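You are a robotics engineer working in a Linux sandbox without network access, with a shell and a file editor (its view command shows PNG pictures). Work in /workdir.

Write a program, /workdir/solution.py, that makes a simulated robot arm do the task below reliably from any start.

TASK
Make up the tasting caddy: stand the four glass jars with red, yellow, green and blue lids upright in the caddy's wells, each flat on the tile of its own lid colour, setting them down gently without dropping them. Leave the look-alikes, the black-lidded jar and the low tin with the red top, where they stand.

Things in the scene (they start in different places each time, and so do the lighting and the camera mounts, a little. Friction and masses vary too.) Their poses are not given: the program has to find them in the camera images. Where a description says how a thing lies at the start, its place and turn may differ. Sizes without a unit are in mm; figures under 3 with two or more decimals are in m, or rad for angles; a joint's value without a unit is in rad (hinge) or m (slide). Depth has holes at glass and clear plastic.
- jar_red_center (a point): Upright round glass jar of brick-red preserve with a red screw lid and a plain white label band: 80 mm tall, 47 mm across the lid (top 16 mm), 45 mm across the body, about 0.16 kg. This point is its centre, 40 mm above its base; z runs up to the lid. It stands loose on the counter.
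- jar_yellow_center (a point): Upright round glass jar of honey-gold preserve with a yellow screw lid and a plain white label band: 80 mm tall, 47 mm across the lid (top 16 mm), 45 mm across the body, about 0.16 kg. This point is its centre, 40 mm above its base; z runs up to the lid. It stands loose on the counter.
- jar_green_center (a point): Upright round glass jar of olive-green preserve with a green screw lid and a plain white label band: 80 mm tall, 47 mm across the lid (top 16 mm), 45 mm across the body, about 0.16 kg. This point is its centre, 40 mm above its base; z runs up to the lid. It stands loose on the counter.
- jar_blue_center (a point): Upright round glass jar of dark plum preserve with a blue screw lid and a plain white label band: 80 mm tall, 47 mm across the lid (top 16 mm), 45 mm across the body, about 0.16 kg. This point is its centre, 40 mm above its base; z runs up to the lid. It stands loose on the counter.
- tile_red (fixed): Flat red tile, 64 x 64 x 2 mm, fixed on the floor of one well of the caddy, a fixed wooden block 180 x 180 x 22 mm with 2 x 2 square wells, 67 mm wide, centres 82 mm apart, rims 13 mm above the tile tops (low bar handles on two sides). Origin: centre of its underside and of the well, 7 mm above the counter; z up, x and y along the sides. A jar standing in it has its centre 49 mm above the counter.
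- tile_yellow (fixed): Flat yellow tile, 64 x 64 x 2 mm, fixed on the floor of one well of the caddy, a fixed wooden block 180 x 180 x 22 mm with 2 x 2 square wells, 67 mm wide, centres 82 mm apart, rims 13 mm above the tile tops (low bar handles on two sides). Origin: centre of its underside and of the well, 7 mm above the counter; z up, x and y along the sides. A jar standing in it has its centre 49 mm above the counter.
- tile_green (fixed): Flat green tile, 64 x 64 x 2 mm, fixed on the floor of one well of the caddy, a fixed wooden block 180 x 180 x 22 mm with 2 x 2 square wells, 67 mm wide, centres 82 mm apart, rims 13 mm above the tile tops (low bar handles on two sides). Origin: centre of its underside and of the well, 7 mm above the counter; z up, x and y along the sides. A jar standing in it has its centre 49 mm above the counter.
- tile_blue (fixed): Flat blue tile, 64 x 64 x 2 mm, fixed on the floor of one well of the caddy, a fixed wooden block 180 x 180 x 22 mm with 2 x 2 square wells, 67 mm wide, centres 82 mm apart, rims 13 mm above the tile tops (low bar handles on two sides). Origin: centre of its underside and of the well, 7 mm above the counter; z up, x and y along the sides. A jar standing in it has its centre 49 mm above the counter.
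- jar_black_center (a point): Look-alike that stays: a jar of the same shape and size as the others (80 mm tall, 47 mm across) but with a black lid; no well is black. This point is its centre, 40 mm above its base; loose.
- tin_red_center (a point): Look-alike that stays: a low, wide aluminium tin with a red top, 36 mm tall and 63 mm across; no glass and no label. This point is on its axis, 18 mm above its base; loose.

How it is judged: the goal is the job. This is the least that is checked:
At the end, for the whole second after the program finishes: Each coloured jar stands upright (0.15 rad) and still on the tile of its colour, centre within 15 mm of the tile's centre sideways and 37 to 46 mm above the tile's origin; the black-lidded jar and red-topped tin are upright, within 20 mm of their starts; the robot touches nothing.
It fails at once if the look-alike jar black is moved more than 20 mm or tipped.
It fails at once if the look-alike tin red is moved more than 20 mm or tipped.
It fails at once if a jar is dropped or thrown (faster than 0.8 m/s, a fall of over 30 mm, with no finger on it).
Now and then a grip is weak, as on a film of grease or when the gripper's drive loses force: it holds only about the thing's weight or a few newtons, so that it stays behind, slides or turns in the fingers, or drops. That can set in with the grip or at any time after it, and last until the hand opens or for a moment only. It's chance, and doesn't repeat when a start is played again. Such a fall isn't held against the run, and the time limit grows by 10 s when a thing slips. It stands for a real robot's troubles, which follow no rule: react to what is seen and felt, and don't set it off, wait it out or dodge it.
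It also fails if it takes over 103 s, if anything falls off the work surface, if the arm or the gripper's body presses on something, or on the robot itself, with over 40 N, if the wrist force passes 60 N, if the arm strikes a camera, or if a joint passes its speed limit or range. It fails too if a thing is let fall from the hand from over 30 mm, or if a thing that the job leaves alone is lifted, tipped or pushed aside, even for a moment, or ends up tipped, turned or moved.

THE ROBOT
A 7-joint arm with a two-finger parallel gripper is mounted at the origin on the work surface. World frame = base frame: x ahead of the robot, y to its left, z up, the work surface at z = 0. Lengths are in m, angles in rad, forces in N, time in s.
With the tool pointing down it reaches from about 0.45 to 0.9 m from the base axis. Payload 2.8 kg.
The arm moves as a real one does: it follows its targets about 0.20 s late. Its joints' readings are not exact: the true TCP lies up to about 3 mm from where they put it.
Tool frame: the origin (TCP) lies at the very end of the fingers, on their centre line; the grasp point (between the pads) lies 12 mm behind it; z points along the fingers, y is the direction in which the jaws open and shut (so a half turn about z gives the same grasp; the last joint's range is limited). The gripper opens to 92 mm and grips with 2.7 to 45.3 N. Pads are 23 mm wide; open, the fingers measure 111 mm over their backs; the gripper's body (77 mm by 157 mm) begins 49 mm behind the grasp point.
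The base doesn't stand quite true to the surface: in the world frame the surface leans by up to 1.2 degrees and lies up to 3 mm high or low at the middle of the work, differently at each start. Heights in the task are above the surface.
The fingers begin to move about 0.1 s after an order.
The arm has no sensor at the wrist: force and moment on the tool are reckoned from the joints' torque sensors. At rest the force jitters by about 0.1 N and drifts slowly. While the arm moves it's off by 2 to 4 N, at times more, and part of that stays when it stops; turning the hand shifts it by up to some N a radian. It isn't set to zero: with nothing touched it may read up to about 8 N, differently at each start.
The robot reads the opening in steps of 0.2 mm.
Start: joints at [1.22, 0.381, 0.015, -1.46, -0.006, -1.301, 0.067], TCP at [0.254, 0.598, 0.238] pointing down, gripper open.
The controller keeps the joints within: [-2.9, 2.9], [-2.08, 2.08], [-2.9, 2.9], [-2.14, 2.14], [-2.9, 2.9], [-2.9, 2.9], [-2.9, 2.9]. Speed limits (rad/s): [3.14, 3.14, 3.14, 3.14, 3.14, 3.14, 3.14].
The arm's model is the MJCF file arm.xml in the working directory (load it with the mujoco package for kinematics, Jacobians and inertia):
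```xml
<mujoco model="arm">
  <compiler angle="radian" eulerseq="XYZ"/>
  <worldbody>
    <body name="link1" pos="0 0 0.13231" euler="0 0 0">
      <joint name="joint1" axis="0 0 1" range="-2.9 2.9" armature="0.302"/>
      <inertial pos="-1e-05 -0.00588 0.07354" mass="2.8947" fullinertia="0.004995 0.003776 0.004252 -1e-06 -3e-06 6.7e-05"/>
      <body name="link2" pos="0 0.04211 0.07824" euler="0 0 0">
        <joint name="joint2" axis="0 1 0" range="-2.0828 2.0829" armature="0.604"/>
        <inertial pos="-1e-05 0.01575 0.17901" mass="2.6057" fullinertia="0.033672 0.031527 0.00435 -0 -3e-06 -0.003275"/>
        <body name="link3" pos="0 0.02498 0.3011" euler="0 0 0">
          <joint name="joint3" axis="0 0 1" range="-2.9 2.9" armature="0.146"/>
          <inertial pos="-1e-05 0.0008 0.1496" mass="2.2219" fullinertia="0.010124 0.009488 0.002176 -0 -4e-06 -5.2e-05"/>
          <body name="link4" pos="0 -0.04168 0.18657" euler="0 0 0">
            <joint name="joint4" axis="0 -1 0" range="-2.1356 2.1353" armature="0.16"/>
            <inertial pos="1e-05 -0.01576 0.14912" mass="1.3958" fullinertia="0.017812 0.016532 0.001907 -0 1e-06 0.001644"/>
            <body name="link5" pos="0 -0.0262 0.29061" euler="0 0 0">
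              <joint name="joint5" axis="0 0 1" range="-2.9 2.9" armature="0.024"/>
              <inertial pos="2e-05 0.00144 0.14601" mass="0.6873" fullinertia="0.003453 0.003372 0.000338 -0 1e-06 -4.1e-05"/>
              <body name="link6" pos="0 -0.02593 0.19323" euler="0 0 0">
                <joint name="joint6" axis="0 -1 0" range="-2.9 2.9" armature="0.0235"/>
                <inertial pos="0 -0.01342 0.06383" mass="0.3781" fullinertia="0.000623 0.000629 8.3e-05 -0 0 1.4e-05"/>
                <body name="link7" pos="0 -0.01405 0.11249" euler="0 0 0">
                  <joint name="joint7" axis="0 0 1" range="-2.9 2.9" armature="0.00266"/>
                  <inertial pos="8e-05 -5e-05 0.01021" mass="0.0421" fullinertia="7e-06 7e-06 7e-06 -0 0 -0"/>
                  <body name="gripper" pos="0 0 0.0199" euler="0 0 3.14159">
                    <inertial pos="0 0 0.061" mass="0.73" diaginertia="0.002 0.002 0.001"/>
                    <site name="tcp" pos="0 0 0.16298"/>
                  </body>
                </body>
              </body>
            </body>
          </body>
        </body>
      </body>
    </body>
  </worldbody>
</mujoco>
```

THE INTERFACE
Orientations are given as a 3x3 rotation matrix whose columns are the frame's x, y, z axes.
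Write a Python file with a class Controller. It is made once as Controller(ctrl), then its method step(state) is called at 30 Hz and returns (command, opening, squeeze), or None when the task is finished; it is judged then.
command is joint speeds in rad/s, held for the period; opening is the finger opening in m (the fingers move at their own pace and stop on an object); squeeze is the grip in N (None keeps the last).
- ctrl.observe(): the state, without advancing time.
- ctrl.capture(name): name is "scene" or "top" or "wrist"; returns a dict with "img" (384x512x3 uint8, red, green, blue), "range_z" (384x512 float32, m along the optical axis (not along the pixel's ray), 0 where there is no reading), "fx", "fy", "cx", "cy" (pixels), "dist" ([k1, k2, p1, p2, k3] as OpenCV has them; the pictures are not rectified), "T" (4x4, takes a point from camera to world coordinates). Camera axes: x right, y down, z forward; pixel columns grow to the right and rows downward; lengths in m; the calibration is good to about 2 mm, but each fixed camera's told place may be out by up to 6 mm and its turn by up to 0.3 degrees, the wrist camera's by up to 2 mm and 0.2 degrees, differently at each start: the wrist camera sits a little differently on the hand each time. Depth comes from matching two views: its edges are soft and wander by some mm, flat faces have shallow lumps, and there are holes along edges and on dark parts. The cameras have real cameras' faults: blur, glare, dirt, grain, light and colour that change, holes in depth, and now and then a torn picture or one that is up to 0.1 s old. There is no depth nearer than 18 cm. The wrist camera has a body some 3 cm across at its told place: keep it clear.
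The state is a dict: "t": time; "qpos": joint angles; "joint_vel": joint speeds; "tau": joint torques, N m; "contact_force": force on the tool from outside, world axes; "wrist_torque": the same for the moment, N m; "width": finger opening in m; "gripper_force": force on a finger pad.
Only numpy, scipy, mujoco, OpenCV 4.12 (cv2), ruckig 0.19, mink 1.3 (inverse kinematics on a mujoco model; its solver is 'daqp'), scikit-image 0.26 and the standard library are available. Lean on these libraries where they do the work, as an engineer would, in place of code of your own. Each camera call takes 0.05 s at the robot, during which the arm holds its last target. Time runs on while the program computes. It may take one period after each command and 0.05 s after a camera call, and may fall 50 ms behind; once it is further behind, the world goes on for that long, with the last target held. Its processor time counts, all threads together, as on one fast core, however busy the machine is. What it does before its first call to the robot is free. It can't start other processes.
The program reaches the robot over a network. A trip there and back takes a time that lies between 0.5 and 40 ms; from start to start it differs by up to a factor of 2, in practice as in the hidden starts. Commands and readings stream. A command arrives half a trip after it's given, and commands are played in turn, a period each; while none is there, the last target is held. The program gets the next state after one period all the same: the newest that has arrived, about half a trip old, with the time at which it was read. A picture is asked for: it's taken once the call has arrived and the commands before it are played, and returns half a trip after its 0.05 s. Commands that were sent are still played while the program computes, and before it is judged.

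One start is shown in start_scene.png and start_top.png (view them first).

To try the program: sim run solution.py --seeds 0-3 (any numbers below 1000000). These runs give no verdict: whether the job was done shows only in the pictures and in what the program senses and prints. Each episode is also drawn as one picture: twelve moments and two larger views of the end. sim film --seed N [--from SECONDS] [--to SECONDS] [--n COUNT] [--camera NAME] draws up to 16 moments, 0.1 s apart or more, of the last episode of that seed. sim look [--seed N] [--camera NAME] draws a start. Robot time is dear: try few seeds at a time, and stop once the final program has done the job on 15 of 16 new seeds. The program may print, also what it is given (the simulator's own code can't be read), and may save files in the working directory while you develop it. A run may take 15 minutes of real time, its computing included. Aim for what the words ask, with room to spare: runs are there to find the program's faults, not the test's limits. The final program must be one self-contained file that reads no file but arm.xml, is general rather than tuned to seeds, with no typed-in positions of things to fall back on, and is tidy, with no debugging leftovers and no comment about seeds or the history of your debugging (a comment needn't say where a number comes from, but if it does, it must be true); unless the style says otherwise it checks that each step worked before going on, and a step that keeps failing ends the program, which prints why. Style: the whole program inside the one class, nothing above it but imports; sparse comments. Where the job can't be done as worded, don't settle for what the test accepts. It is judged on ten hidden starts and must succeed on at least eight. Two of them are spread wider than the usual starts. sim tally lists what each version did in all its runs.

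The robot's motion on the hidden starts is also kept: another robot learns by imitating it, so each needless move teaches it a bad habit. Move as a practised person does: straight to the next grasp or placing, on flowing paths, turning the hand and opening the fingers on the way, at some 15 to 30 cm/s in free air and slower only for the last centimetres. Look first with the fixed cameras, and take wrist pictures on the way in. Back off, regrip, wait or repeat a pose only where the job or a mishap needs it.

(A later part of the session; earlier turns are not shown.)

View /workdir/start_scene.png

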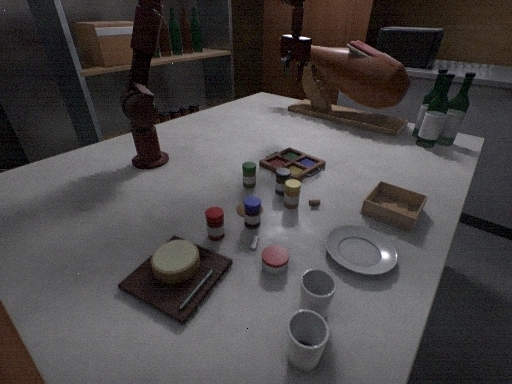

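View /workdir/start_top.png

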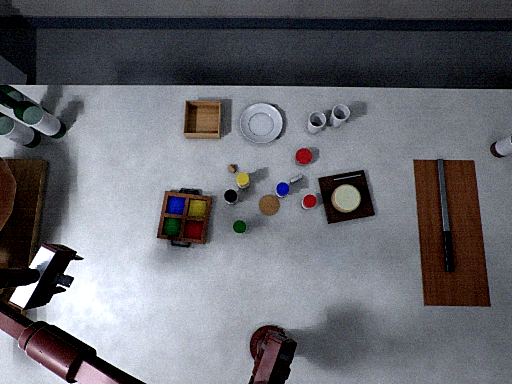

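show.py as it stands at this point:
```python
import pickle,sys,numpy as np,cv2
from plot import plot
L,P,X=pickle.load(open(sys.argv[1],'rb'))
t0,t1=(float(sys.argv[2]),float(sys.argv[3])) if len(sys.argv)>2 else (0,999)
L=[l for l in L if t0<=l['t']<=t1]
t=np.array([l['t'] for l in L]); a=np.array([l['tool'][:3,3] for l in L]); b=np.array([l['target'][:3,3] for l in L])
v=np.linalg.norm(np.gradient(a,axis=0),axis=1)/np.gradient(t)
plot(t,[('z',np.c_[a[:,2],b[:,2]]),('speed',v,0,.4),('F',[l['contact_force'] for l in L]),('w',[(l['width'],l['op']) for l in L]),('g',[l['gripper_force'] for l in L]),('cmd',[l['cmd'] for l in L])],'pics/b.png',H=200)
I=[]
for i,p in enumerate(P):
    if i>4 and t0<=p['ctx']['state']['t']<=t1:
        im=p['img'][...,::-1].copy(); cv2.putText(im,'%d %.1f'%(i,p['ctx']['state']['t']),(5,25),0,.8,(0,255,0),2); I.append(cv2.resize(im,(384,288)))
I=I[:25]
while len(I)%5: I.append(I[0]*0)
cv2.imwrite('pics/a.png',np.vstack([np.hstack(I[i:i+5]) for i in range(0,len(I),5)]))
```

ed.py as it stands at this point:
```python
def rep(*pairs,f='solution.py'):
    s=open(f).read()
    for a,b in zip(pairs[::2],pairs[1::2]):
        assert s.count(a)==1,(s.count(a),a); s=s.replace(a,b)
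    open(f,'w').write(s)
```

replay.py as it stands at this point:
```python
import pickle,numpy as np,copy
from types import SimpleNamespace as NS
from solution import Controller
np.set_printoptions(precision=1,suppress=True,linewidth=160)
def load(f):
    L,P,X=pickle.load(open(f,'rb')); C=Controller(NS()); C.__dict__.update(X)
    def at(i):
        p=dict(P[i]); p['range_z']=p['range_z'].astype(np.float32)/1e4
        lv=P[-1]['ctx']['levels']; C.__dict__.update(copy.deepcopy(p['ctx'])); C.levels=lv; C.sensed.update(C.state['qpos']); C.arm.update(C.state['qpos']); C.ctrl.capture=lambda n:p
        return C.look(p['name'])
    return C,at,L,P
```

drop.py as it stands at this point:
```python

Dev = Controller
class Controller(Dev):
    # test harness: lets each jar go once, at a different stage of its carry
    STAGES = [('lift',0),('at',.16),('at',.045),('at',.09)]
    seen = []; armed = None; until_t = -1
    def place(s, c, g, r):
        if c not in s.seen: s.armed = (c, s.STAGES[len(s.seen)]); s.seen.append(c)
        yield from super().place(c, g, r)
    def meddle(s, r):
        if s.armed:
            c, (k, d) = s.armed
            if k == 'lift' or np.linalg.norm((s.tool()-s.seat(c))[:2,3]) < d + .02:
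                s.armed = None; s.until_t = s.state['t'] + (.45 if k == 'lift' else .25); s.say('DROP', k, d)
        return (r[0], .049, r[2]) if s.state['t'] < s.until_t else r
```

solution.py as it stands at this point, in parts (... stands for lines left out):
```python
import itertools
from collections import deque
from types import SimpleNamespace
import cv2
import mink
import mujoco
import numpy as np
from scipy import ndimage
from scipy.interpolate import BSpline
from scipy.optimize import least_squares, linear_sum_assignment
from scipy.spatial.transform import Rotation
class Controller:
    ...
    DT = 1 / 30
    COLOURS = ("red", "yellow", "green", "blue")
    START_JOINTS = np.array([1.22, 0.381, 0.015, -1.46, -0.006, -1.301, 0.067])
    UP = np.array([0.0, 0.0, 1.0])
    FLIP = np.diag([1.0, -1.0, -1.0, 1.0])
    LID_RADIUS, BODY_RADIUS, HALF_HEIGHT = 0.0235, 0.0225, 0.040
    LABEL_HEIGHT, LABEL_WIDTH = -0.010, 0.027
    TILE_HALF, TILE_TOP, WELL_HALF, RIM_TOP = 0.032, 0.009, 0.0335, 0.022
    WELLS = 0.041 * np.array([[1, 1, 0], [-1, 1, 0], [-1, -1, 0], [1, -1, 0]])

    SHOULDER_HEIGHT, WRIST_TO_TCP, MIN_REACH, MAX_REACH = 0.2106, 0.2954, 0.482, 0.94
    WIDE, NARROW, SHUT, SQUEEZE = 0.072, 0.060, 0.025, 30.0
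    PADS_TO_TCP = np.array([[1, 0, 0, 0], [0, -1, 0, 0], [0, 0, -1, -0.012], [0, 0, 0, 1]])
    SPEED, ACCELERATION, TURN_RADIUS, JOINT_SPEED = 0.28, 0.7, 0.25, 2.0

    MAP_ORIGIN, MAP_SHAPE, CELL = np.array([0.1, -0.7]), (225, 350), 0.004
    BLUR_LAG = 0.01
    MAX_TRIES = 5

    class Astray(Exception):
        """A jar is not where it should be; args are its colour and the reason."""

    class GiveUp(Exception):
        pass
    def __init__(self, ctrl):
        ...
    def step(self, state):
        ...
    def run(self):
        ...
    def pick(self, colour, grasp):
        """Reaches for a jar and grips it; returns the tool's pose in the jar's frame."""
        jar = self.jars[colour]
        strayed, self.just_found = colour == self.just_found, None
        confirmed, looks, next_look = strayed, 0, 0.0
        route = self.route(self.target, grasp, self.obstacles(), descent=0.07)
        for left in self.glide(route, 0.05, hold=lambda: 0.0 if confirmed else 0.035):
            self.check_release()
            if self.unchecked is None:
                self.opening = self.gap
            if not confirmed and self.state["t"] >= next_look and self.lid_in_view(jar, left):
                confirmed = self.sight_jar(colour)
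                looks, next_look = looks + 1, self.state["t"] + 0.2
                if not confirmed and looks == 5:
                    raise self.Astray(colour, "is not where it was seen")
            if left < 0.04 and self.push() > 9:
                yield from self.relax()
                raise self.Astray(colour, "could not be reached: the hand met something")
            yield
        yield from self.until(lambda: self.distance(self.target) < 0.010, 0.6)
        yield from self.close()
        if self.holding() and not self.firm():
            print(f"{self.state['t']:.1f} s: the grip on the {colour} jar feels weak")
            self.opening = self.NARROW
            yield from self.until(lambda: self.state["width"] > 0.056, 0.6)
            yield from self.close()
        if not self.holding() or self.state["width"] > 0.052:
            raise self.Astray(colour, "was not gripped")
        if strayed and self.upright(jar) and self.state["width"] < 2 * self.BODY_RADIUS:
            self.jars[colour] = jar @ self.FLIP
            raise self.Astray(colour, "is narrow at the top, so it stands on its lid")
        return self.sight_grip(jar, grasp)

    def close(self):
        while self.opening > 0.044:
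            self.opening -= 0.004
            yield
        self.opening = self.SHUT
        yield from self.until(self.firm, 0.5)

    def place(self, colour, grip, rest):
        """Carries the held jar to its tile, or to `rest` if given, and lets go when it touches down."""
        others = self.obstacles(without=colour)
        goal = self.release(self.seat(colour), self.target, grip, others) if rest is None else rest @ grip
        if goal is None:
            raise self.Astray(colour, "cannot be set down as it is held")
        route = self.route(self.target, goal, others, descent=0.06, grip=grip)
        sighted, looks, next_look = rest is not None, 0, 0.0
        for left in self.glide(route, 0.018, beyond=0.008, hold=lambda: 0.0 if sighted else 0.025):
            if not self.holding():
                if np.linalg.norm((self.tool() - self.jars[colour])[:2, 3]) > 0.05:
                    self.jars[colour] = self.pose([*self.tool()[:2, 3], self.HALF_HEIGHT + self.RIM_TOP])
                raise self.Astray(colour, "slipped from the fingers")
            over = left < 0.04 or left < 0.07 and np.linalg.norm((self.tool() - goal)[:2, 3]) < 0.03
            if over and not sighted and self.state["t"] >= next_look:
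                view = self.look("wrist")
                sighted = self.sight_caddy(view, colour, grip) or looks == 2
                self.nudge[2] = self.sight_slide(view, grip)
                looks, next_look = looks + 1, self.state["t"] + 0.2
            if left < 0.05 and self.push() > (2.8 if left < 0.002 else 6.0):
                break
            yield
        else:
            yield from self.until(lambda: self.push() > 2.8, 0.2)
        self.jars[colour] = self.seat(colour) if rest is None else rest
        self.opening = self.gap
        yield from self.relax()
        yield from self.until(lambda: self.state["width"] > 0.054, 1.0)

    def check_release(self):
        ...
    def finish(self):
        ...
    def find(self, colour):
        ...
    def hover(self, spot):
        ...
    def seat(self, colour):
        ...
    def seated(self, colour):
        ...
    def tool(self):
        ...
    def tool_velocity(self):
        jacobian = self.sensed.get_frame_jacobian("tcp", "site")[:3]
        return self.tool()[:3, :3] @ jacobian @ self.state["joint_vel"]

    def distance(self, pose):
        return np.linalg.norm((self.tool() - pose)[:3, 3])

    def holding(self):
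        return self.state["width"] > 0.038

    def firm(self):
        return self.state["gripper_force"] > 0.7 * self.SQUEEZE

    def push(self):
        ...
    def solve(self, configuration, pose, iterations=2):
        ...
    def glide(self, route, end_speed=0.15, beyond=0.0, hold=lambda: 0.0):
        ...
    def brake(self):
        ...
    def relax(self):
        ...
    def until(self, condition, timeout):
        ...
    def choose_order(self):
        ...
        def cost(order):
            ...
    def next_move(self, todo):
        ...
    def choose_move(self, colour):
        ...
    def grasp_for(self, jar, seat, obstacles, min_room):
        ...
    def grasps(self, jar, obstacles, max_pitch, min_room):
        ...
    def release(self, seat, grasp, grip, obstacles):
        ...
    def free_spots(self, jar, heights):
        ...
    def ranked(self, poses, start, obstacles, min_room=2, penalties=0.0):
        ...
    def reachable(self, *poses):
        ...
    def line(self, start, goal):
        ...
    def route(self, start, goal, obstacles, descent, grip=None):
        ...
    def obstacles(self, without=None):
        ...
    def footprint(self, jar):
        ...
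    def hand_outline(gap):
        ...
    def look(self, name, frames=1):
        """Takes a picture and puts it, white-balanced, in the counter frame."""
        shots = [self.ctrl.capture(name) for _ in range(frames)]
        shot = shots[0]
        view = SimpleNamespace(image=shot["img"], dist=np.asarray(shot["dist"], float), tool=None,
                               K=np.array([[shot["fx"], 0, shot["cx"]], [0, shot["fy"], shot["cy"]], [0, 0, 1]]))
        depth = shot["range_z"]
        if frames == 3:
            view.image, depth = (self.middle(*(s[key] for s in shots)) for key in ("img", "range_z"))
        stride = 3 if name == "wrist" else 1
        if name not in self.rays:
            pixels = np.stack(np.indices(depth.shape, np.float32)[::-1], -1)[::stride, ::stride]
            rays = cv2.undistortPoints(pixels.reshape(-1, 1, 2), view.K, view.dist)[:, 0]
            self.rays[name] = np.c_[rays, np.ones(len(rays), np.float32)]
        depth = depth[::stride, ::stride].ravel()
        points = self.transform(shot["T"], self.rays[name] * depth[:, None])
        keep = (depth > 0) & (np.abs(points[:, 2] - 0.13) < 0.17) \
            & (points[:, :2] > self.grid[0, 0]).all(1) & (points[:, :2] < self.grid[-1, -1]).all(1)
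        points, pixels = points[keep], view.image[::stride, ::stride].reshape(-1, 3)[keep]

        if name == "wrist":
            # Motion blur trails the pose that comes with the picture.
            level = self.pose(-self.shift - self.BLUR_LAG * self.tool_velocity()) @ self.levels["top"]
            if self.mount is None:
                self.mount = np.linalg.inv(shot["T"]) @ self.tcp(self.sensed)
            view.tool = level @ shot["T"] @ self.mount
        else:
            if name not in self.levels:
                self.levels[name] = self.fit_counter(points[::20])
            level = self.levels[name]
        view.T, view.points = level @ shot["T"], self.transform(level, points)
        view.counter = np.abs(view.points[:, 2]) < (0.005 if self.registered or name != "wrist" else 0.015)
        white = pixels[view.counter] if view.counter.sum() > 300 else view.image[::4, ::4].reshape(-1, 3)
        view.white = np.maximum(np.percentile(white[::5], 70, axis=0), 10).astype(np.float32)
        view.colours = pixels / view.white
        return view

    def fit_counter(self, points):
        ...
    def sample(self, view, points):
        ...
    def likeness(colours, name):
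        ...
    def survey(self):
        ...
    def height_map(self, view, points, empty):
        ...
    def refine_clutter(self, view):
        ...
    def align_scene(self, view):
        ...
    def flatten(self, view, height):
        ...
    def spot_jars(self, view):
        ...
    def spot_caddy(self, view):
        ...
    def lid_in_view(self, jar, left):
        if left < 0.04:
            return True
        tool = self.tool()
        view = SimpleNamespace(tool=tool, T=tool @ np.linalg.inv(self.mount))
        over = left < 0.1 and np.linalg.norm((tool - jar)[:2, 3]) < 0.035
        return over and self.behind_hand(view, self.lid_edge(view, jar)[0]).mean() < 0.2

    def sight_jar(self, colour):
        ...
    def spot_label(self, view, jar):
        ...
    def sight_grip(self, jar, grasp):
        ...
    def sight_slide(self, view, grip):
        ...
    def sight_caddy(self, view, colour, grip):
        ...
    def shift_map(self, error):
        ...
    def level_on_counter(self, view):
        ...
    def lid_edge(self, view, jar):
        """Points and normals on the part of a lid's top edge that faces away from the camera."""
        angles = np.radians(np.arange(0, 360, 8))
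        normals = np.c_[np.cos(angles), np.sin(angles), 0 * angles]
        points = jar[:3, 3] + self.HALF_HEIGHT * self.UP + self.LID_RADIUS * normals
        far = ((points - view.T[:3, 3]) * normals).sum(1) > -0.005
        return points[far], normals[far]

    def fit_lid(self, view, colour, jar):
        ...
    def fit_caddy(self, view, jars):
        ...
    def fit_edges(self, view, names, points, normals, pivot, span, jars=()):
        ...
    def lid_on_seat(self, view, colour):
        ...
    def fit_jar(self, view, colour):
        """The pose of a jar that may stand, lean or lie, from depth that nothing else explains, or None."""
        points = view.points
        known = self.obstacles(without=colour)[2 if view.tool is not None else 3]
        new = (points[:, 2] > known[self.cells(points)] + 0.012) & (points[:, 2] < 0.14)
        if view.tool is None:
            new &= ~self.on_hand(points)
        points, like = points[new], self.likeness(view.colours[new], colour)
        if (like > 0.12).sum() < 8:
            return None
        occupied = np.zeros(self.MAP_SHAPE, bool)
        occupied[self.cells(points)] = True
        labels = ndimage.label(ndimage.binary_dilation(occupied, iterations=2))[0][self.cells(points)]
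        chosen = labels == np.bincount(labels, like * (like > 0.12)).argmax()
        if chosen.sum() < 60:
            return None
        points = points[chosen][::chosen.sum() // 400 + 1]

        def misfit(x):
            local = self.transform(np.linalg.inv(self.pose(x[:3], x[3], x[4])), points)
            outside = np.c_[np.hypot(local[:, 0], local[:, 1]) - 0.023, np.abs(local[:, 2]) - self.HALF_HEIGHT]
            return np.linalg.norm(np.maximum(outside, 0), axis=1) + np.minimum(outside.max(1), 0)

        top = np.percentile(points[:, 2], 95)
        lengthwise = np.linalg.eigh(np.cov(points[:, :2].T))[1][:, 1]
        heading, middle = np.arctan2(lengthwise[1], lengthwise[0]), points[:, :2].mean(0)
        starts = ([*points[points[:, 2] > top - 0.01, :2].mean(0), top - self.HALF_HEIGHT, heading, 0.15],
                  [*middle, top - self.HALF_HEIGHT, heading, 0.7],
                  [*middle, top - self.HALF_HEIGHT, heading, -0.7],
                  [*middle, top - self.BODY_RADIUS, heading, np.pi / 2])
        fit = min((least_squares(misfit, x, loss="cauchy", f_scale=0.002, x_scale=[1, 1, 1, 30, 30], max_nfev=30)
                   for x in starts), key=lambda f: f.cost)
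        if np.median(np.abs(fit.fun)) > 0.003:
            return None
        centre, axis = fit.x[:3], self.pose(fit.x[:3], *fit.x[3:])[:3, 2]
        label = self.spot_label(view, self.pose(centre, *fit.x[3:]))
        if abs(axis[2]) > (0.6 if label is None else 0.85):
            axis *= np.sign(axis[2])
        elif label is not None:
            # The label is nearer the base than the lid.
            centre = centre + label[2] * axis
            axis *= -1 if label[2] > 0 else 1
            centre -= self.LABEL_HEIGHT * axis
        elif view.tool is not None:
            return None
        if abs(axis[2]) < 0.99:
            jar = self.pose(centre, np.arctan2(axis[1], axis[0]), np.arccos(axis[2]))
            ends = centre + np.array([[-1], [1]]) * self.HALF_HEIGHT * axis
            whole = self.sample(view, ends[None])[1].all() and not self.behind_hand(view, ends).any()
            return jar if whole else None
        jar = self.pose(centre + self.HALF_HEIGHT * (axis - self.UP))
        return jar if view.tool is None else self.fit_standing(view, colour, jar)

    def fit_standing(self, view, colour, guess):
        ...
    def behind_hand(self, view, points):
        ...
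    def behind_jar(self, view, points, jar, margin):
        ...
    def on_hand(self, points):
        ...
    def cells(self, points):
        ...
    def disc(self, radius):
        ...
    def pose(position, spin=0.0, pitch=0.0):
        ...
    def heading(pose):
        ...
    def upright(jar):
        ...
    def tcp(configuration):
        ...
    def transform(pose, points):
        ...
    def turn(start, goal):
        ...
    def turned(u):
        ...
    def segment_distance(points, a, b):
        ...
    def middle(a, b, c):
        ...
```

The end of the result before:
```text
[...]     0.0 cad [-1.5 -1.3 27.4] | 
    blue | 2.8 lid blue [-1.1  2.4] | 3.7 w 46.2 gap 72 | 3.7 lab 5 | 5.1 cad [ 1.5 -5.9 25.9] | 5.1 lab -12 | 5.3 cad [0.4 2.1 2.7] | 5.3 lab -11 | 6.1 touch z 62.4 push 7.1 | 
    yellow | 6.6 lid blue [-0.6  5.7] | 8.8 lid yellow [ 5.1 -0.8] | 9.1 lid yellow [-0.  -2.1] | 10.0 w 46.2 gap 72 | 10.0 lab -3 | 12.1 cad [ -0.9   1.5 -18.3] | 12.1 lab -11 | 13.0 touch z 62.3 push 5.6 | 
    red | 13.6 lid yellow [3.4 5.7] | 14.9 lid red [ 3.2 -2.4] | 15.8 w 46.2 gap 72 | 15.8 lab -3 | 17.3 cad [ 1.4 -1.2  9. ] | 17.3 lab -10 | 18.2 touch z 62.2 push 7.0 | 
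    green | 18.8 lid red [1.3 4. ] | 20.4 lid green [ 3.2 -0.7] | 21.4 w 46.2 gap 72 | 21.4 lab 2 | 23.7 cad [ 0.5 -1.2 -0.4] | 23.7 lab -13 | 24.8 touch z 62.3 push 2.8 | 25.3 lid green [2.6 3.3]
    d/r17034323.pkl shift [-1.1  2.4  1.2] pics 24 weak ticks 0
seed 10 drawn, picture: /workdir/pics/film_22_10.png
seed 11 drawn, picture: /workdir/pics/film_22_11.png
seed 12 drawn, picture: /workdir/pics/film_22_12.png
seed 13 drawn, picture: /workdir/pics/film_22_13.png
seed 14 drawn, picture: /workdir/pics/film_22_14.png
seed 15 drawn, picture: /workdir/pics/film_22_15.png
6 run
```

```bash
cd /workdir; timeout 60 python3 show.py d/r17009659.pkl; cp pics/a.png pics/c.png; timeout 60 python3 show.py d/r16980105.pkl 0 33
```

View /workdir/pics/a.png

View /workdir/pics/c.png

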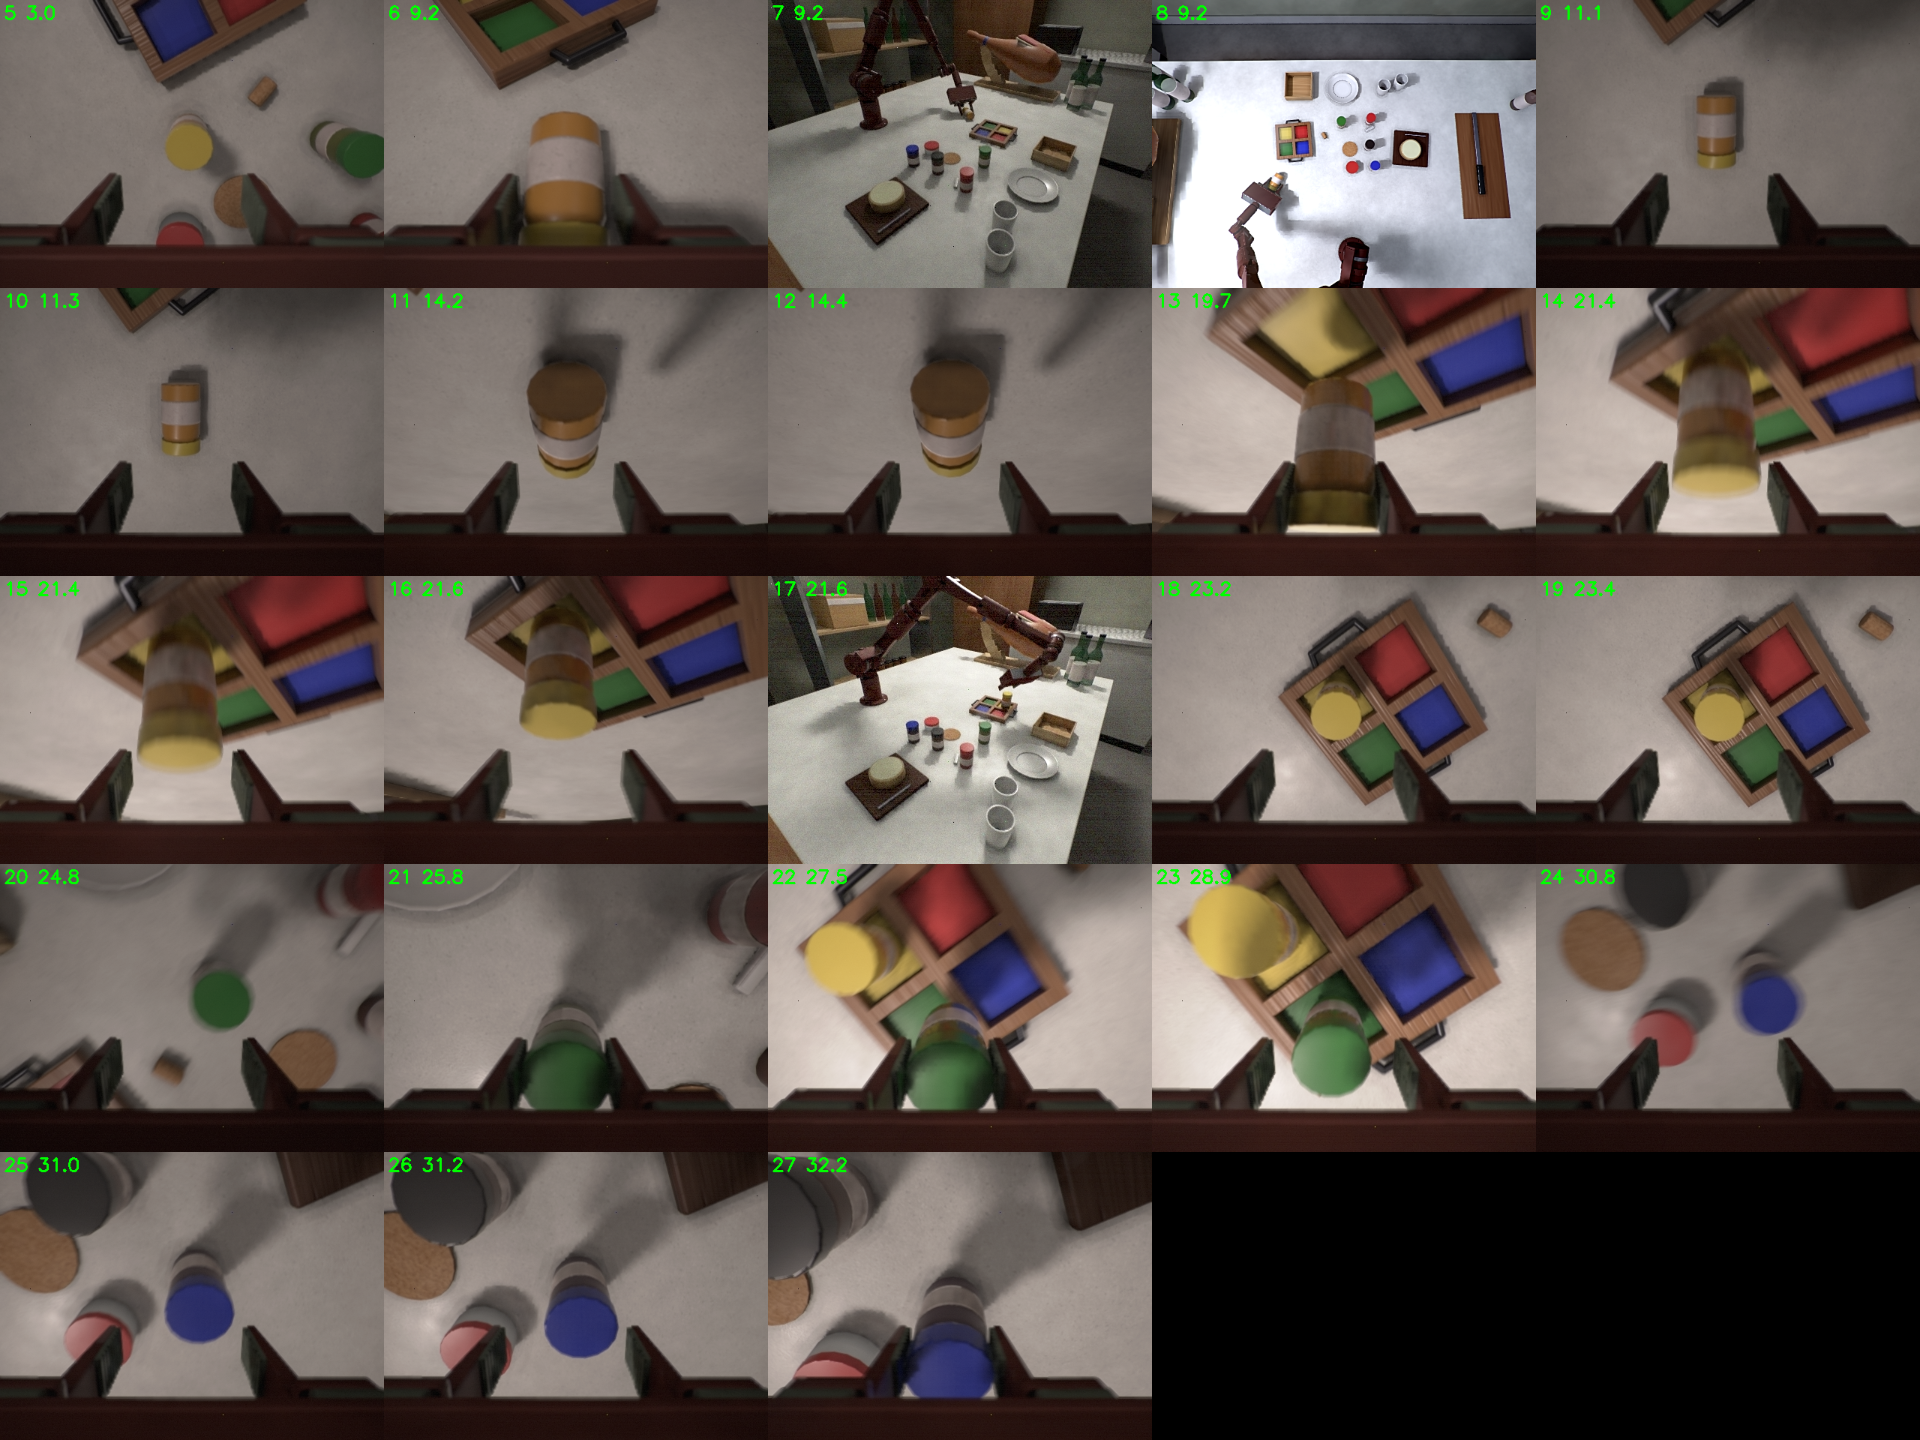

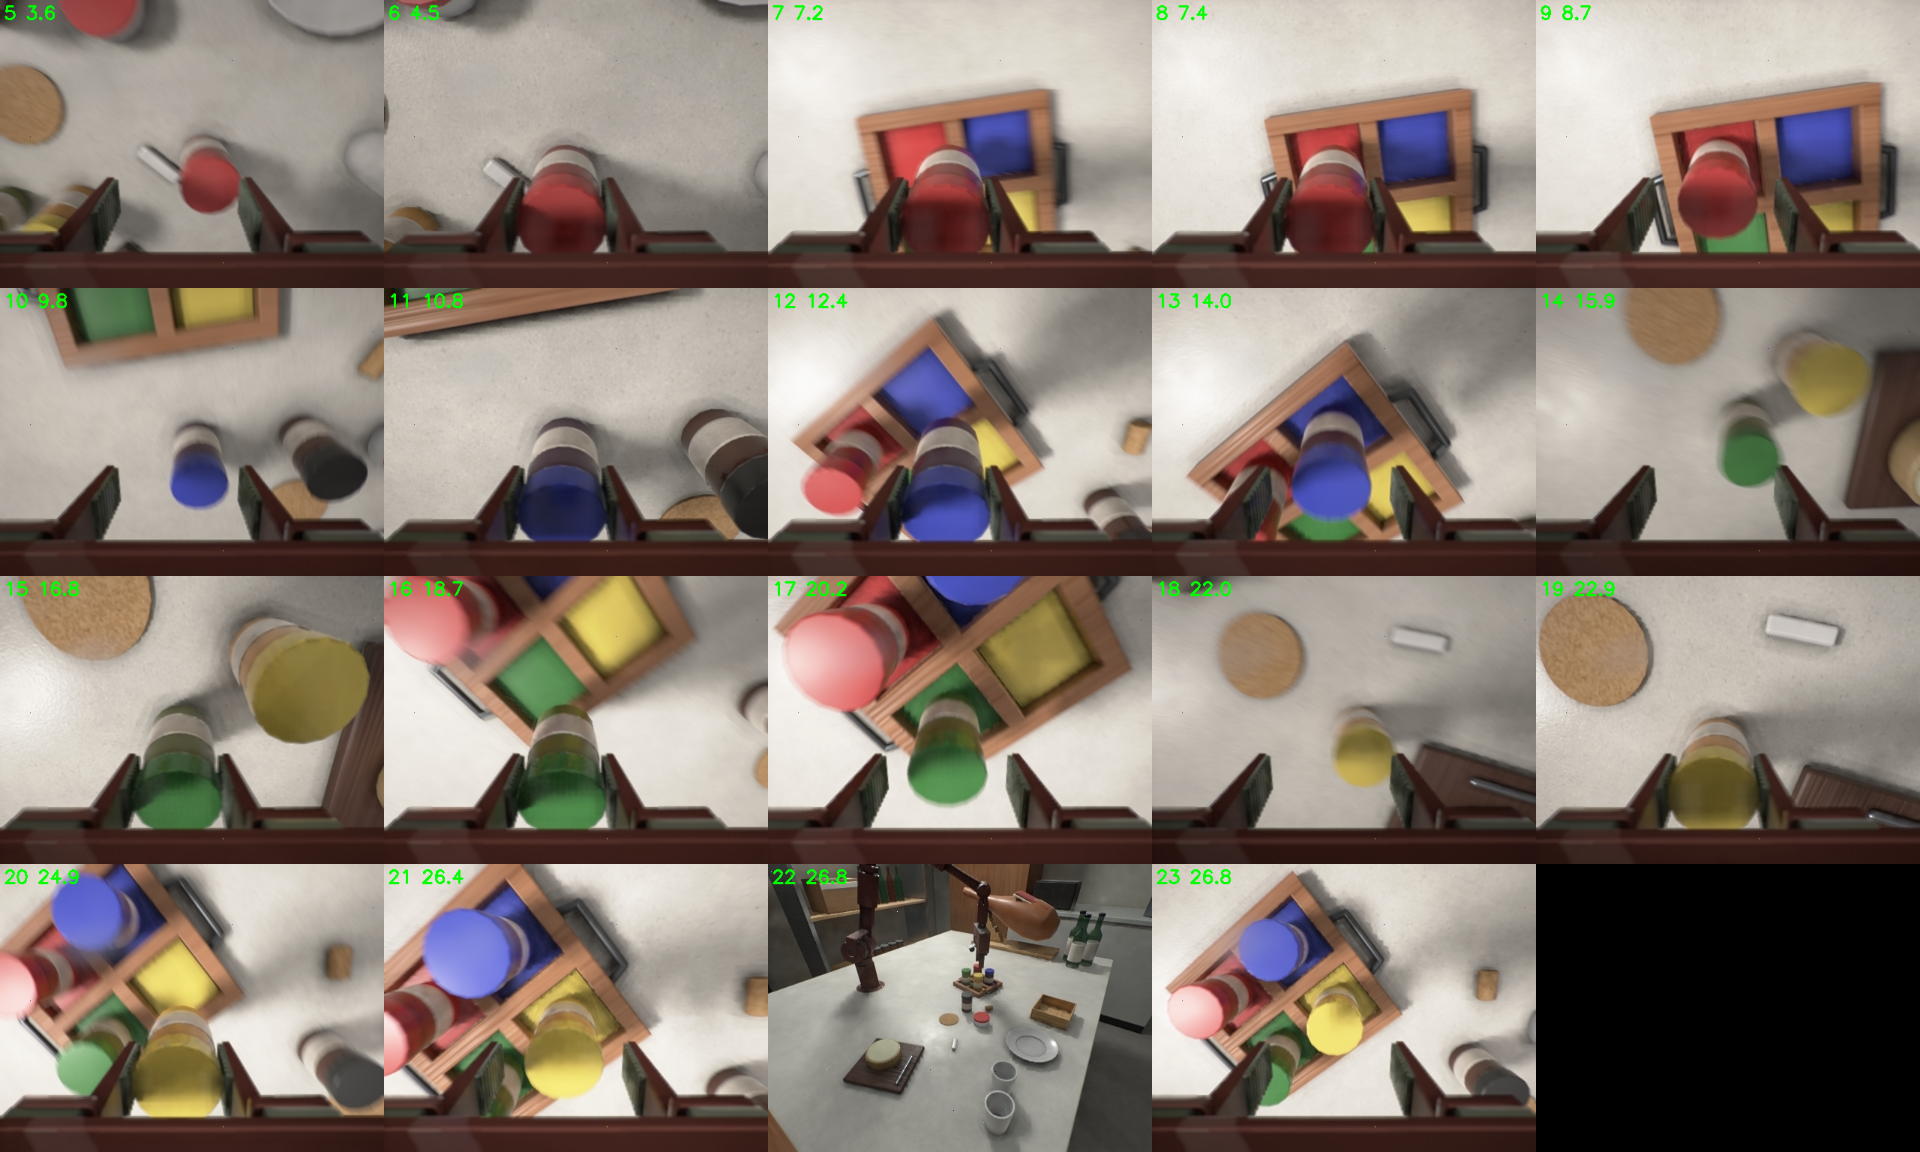

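```bash
cd /workdir; python3 - <<'E'
from ed import rep
s=open('solution.py').read()
def between(a,b): return s[s.index(a):s.index(b)]
rep(between('''            print(f"{self.state['t']:.1f} s: the grip''','        if not self.holding() or'),'''            yield from self.regrip(colour)
''','''    def place(self, colour, grip, rest):''','''    def regrip(self, colour):
        print(f"{self.state['t']:.1f} s: the grip on the {colour} jar feels weak")
        self.opening = self.NARROW
        yield from self.until(lambda: self.state["width"] > 0.056, 0.6)
        yield from self.close()

    def put_back(self, grasp):
        yield from self.brake()
        for _ in itertools.chain(self.glide(self.line(self.target, grasp), 0.03),
                                 self.until(lambda: self.distance(grasp) < 0.003, 0.4)):
            if not self.holding() or self.push() > 7:
                yield from self.relax()
                return
            yield

    def place(self, colour, grip, rest, may_regrip=True):''',
'''        sighted, looks, next_look = rest is not None, 0, 0.0
''','''        sighted, looks, next_look = rest is not None, 0, 0.0
        grasp, last_firm = self.target, self.state["t"]
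''','''            over = left < 0.04 or left < 0.07 and np.linalg.norm((self.tool() - goal)[:2, 3]) < 0.03
''','''            if self.firm():
                last_firm = self.state["t"]
            elif may_regrip and self.state["t"] > last_firm + 0.15 and self.sideways(grasp) < 0.02:
                yield from self.put_back(grasp)
                if not self.holding():
                    raise self.Astray(colour, "stayed behind")
                yield from self.regrip(colour)
                yield from self.place(colour, self.sight_grip(grasp @ np.linalg.inv(grip), grasp), rest, False)
                return
            over = left < 0.04 or (left < 0.07 and self.sideways(goal) < 0.03)
''','np.linalg.norm((self.tool() - self.jars[colour])[:2, 3]) > 0.05','self.sideways(self.jars[colour]) > 0.05',
'''        over = left < 0.1 and np.linalg.norm((tool - jar)[:2, 3]) < 0.035
''','''        over = left < 0.1 and self.sideways(jar) < 0.035
''','    def holding(','''    def sideways(self, pose):
        return np.linalg.norm((self.tool() - pose)[:2, 3])

    def holding(''',
'''        points = jar[:3, 3] + self.HALF_HEIGHT * self.UP + self.LID_RADIUS * normals
''','''        points = jar[:3, 3] + self.HALF_HEIGHT * self.UP + (self.LID_RADIUS - self.BLUR_INSET) * normals
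''','    BLUR_LAG = 0.01\n','''    # Blur trails the pose that comes with a picture, and lets the bright counter eat into a lid's edge.
    BLUR_LAG, BLUR_INSET = 0.01, 0.0015
''','''            # Motion blur trails the pose that comes with the picture.
''','',
'''        if abs(axis[2]) > (0.6''','''        sight = centre - view.T[:3, 3]
        end_on = abs(sight @ axis) > 0.8 * np.linalg.norm(sight)
        if label is not None and (end_on or abs(abs(label[2]) + self.LABEL_HEIGHT) > 0.008):
            label = None
        if abs(axis[2]) > (0.6''')
rep("def place(s, c, g, r):","def place(s, c, g, *r):","place(c, g, r)","place(c, g, *r)",f='drop.py')
E
cat >> flip.py <<'E'
    weak = False; n = 0
    def place(s, c, g, *r):
        if len(r) == 1 and s.upright(s.jars[c]) and s.n < 1: s.weak = True; s.n += 1
        yield from super().place(c, g, *r)
    def meddle(s, r):
        if r[1] > .05: s.weak = False
        return (r[0], r[1], 2.7) if s.weak else r
E
cat > clear.py <<'E'
import sys; from replay import *
for f in sys.argv[1:]:
    C,at,L,P=load(f); ts=[p['ctx']['state']['t'] for p in P]; m=C.clutter>.028; O=np.c_[C.grid[m],C.clutter[m]]; best={}
    for l in L[10:]:
        J=P[max(0,np.searchsorted(ts,l['t'],'right')-1)]['ctx']['jars'] if l['op']<.05 else P[min(len(P)-1,np.searchsorted(ts,l['t']))]['ctx']['jars']
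        pts=C.transform(l['tool'],C.hand_outline(l['width']))
        if l['width']>.058: held=None
        elif held is None: held=min(J,key=lambda c:np.linalg.norm((J[c]-l['tool'])[:2,3])); g=np.linalg.inv(l['tool'])@J[held]
        if held and l['width']<.048: pts=np.r_[pts,C.transform(l['tool']@g,C.jar_points)]
        def d(O,r): return np.hypot(np.maximum(np.linalg.norm(pts[:,None,:2]-O[:,:2],axis=2)-r,0),np.maximum(pts[:,2:]-O[:,2],0)).min()
        for k,x in [('clutter',d(O,0)),('jars',d(np.array([j[:3,3]+[0,0,.04] for c,j in J.items() if c!=held]),.0235))]:
            k+='/held' if held else ''
            if held or l['width']>.07: best[k]=min(best.get(k,(99,0)),(round(float(x)*1e3,1),l['t']))
    print(f,best)
E
timeout 200 python3 clear.py d/r170*.pkl; cat solution.py devtail.py flip.py > devflip.py; timeout 900 sim run devflip.py --seeds 5
```

```text
d/r17007945.pkl {'clutter': (52.4, 16.375), 'jars': (9.5, 13.6), 'clutter/held': (34.1, 17.725), 'jars/held': (24.6, 25.175)}
d/r17008887.pkl {'clutter': (46.2, 14.525), 'jars': (9.6, 7.3833), 'clutter/held': (42.7, 15.1417), 'jars/held': (22.5, 23.2917)}
d/r17009255.pkl {'clutter': (28.9, 15.9583), 'jars': (11.0, 4.3), 'clutter/held': (30.4, 11.55), 'jars/held': (24.5, 13.8167)}
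d/r17009659.pkl {'clutter': (35.2, 10.5667), 'jars': (9.8, 16.2417), 'clutter/held': (33.4, 10.8), 'jars/held': (19.7, 16.675)}
d/r17033253.pkl {'clutter': (48.1, 14.9833), 'jars': (9.4, 12.55), 'clutter/held': (30.3, 22.3667), 'jars/held': (27.0, 18.15)}
d/r17034323.pkl {'clutter': (54.0, 9.775), 'jars': (8.0, 15.2417), 'clutter/held': (31.7, 23.1667), 'jars/held': (24.0, 13.2083)}
seed 5: ran (54.29 s, 0.26 s of it while the program computed)
  peaks (forces smoothed over 0.04 s; joint_speed as a share of its limit): {'wrist_N': 5.86, 'joint_speed': 0.49}
  printed:
    18.5 s: the yellow jar was inverted by the harness
    24.2 s: the yellow jar was laid down for a better grasp
    36.3 s: the grip on the green jar feels weak
    All four jars stand on their tiles.
    0.0 cad [  3.1   0.8 -18.7] | 3.0 lid yellow [2.4 0.8] | 
    yellow | 5.2 w 44.3 gap 60 | 9.0 touch z 15.3 push 4.4 | 9.2 JAR wrist 6 None | 9.2 JAR scene 7 None | 9.2 JAR top 8 None | 11.1 lab 9 | 11.1 JAR wrist 9 (array([333.2, 372.1,  22. ]), array([ 86.8, -49.5,   2.4])) | 11.3 lab 9 | 11.3 JAR wrist 10 (array([332.9, 372.4,  22. ]), array([ 86.7, -49.7,   2.7])) | 
    yellow | 13.5 w 44.3 gap 60 | 16.7 touch z 42.5 push 5.4 | 18.5 lab 4 | 18.5 lid yellow [-1.4  1.4] | 18.5 lab 18 | 18.5 JAR wrist 11 (array([329.1, 376.2,  38.8]), array([   0.,    0., -100.])) | 18.7 lab 4 | 18.7 lid yellow [-0.8  1.3] | 18.7 lab 12 | 18.7 JAR wrist 12 (array([329.6, 375.8,  39.4]), array([   0.,    0., -100.])) | 
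    yellow | 20.9 w 44.3 gap 60 | 24.0 touch z 15.5 push 4.3 | 24.2 JAR wrist 13 None | 24.2 JAR scene 14 None | 24.2 lab None | 24.2 JAR top 15 (array([319.5, 399.6,   6.3]), array([-18.2, -59.9,  78. ])) | 26.1 lab 8 | 26.1 JAR wrist 16 (array([327.8, 379.3,  21.8]), array([-71.7,  69.7,   2.3])) | 26.4 lab -9 | 26.4 JAR wrist 17 (array([328.4, 378.5,  21.9]), array([-71.6,  69.8,   3. ])) | 
    yellow | 28.5 w 45.4 gap 60 | 31.0 cad None | 31.0 lab None | 31.3 cad None | 31.3 lab None | 31.5 cad None | 31.5 lab None | 32.3 touch z 54.4 push 4.1 | 
    green | 32.9 lid yellow [-1.1  1.5] | 34.5 lid green [0.2 4.3] | 35.4 w 46.0 gap 72 | 35.4 lab 4 | 36.8 w 46.0 gap 72 | 36.8 lab -11 | 38.8 cad [-1.1 -1.8 10.6] | 38.8 lab -10 | 39.7 touch z 61.7 push 3.6 | 
    blue | 40.3 lid green [1.3 2. ] | 42.2 lid blue [2.2 2.6] | 43.1 w 46.0 gap 72 | 43.1 lab -4 | 45.2 cad [ -2.   -0.2 -11.2] | 45.2 lab -10 | 46.1 touch z 62.1 push 4.0 | 
    red | 46.7 lid blue [1.4 4.2] | 48.3 lid red [1.9 2.8] | 49.2 w 46.0 gap 72 | 49.2 lab 2 | 51.0 cad [ 1.5 -0.2  9.5] | 51.0 lab -11 | 52.0 touch z 61.9 push 2.9 | 52.6 lid red [0.7 2.3]
    d/r17212100.pkl shift [2.4 0.8 1.1] pics 36 weak ticks 23
seed 5 drawn, picture: /workdir/pics/film_23_5.png
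1 run
```

```bash
cd /workdir; cat > t3.py <<'E'
import sys; from replay import *
for f in sys.argv[1:]:
    C,at,L,P=load(f); print(f)
    for i,p in enumerate(P):
        st=p['ctx']['state']
        if i>4 and p['name']=='wrist' and st['width']<.047 and P[i-1]['ctx']['state']['width']>.07 and P[i-1]['name']=='wrist':
            v=at(i); c=min(C.jars,key=lambda c:np.linalg.norm((C.jars[c]-v.tool)[:2,3])); j=C.jars[c]
            if v.tool[2,3]>.06: continue
            a=(np.linalg.inv(v.tool)@j)[:2,3]; b=(np.linalg.inv(v.tool)@C.target)[:3,3]
            g=C.sight_grip(j,C.target); true=v.tool@np.linalg.inv(g); R=v.tool[:3,:3]
            at(i-1); print('  ',c,'target-meas',b*1e3,'true-est',(R.T@(true-j)[:3,3])[:2]*1e3,'vel',R.T@C.tool_velocity()*100)
E
timeout 100 python3 t3.py d/r17212100.pkl d/r16980105.pkl d/r170*.pkl
```

View /workdir/pics/film_23_5.png

```text
d/r17212100.pkl
   green target-meas [-0.9 -0.2  0.6] true-est [-3.8  0.1] vel [-17.8   4.    4.8]
   blue target-meas [-0.1 -0.3  0.7] true-est [-2.9  0.3] vel [-12.8  14.6   8.5]
   red target-meas [-0.9 -0.2  1. ] true-est [-2.8  0.2] vel [-14.4  14.4   6.2]
d/r16980105.pkl
   green target-meas [ 1.  -0.4  0.6] true-est [-1.9  0.4] vel [14.3 17.8  9.2]
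   blue target-meas [-0.2 -0.1  0.6] true-est [-1.3  0. ] vel [1.9 2.4 2.1]
   red target-meas [ 0.6 -0.   0.7] true-est [-1.5 -0. ] vel [ 4.6 -0.4  8.6]
d/r17007945.pkl
   blue target-meas [-0.6 -0.   0.7] true-est [-2.7 -0.1] vel [-13.   15.3  11.1]
   yellow target-meas [-0.3  0.1  0.5] true-est [-0.6 -0.1] vel [ 3.6 -3.6  9. ]
   red target-meas [-0.5  0.2  0.7] true-est [-1.6 -0.2] vel [ 14.4 -11.1   6.1]
   green target-meas [-0.3  0.   0.5] true-est [-2.4 -0.1] vel [ 11.4 -15.5   4.7]
d/r17008887.pkl
   yellow target-meas [-0.6 -0.5  1. ] true-est [-1.8  0.4] vel [-8.3 13.3 10.4]
   blue target-meas [-0.1 -0.8  1. ] true-est [-0.2  0.8] vel [19.8  8.2  5.2]
   red target-meas [-0.2 -0.3  0.6] true-est [-0.7  0.3] vel [ 15.3 -13.1   3.4]
   green target-meas [-0.2 -0.1  0.9] true-est [-2.8  0.1] vel [ 14.6 -16.3   3. ]
d/r17009255.pkl
   green target-meas [-0.7 -0.5  0.6] true-est [-0.8  0.5] vel [0.1 4.6 8.6]
   yellow target-meas [-0.2 -0.   0.6] true-est [-1.8 -0. ] vel [-3.6  0.   8.7]
   red target-meas [-0.8  0.2  0.7] true-est [-1.9 -0.3] vel [-5.7 14.6  6.3]
   blue target-meas [-0.4 -0.1  0.8] true-est [-2.9  0. ] vel [-5.3 13.2  8.3]
d/r17009659.pkl
   red target-meas [-1.7 -0.4  1. ] true-est [-3.7  0.2] vel [-13.4  12.6   9.3]
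   blue target-meas [-0.2 -0.3  0.6] true-est [-5.   0.2] vel [-18.3   7.2   8.3]
   green target-meas [ 0.1 -1.1  0.7] true-est [-4.7  1. ] vel [-9.2 18.1  7. ]
   yellow target-meas [-0.6 -0.3  0.8] true-est [-2.2  0.3] vel [-7.2 13.8  7.5]
d/r17033253.pkl
   blue target-meas [-0.6 -0.6  1. ] true-est [-4.6  0.5] vel [-12.4  12.2  12.2]
   yellow target-meas [-0.6 -0.4  0.6] true-est [-1.8  0.3] vel [3.8 1.3 8.6]
   red target-meas [-0.  -0.7  0.7] true-est [-0.6  0.7] vel [22.2 -1.8  5.3]
   green target-meas [-0.2 -0.4  0.7] true-est [-2.2  0.4] vel [22.  -3.9  5.9]
d/r17034323.pkl
   blue target-meas [-0.3 -0.7  0.9] true-est [-4.5  0.6] vel [-14.6  13.9   9.9]
   yellow target-meas [ 0.  -0.6  0.7] true-est [-3.6  0.5] vel [2.3 2.2 8. ]
   red target-meas [-0.5 -0.4  1. ] true-est [-1.6  0.4] vel [-3.5 16.7  7.3]
   green target-meas [-0.4 -0.7  1.2] true-est [-3.3  0.6] vel [-4.8 14.9  8.4]
```

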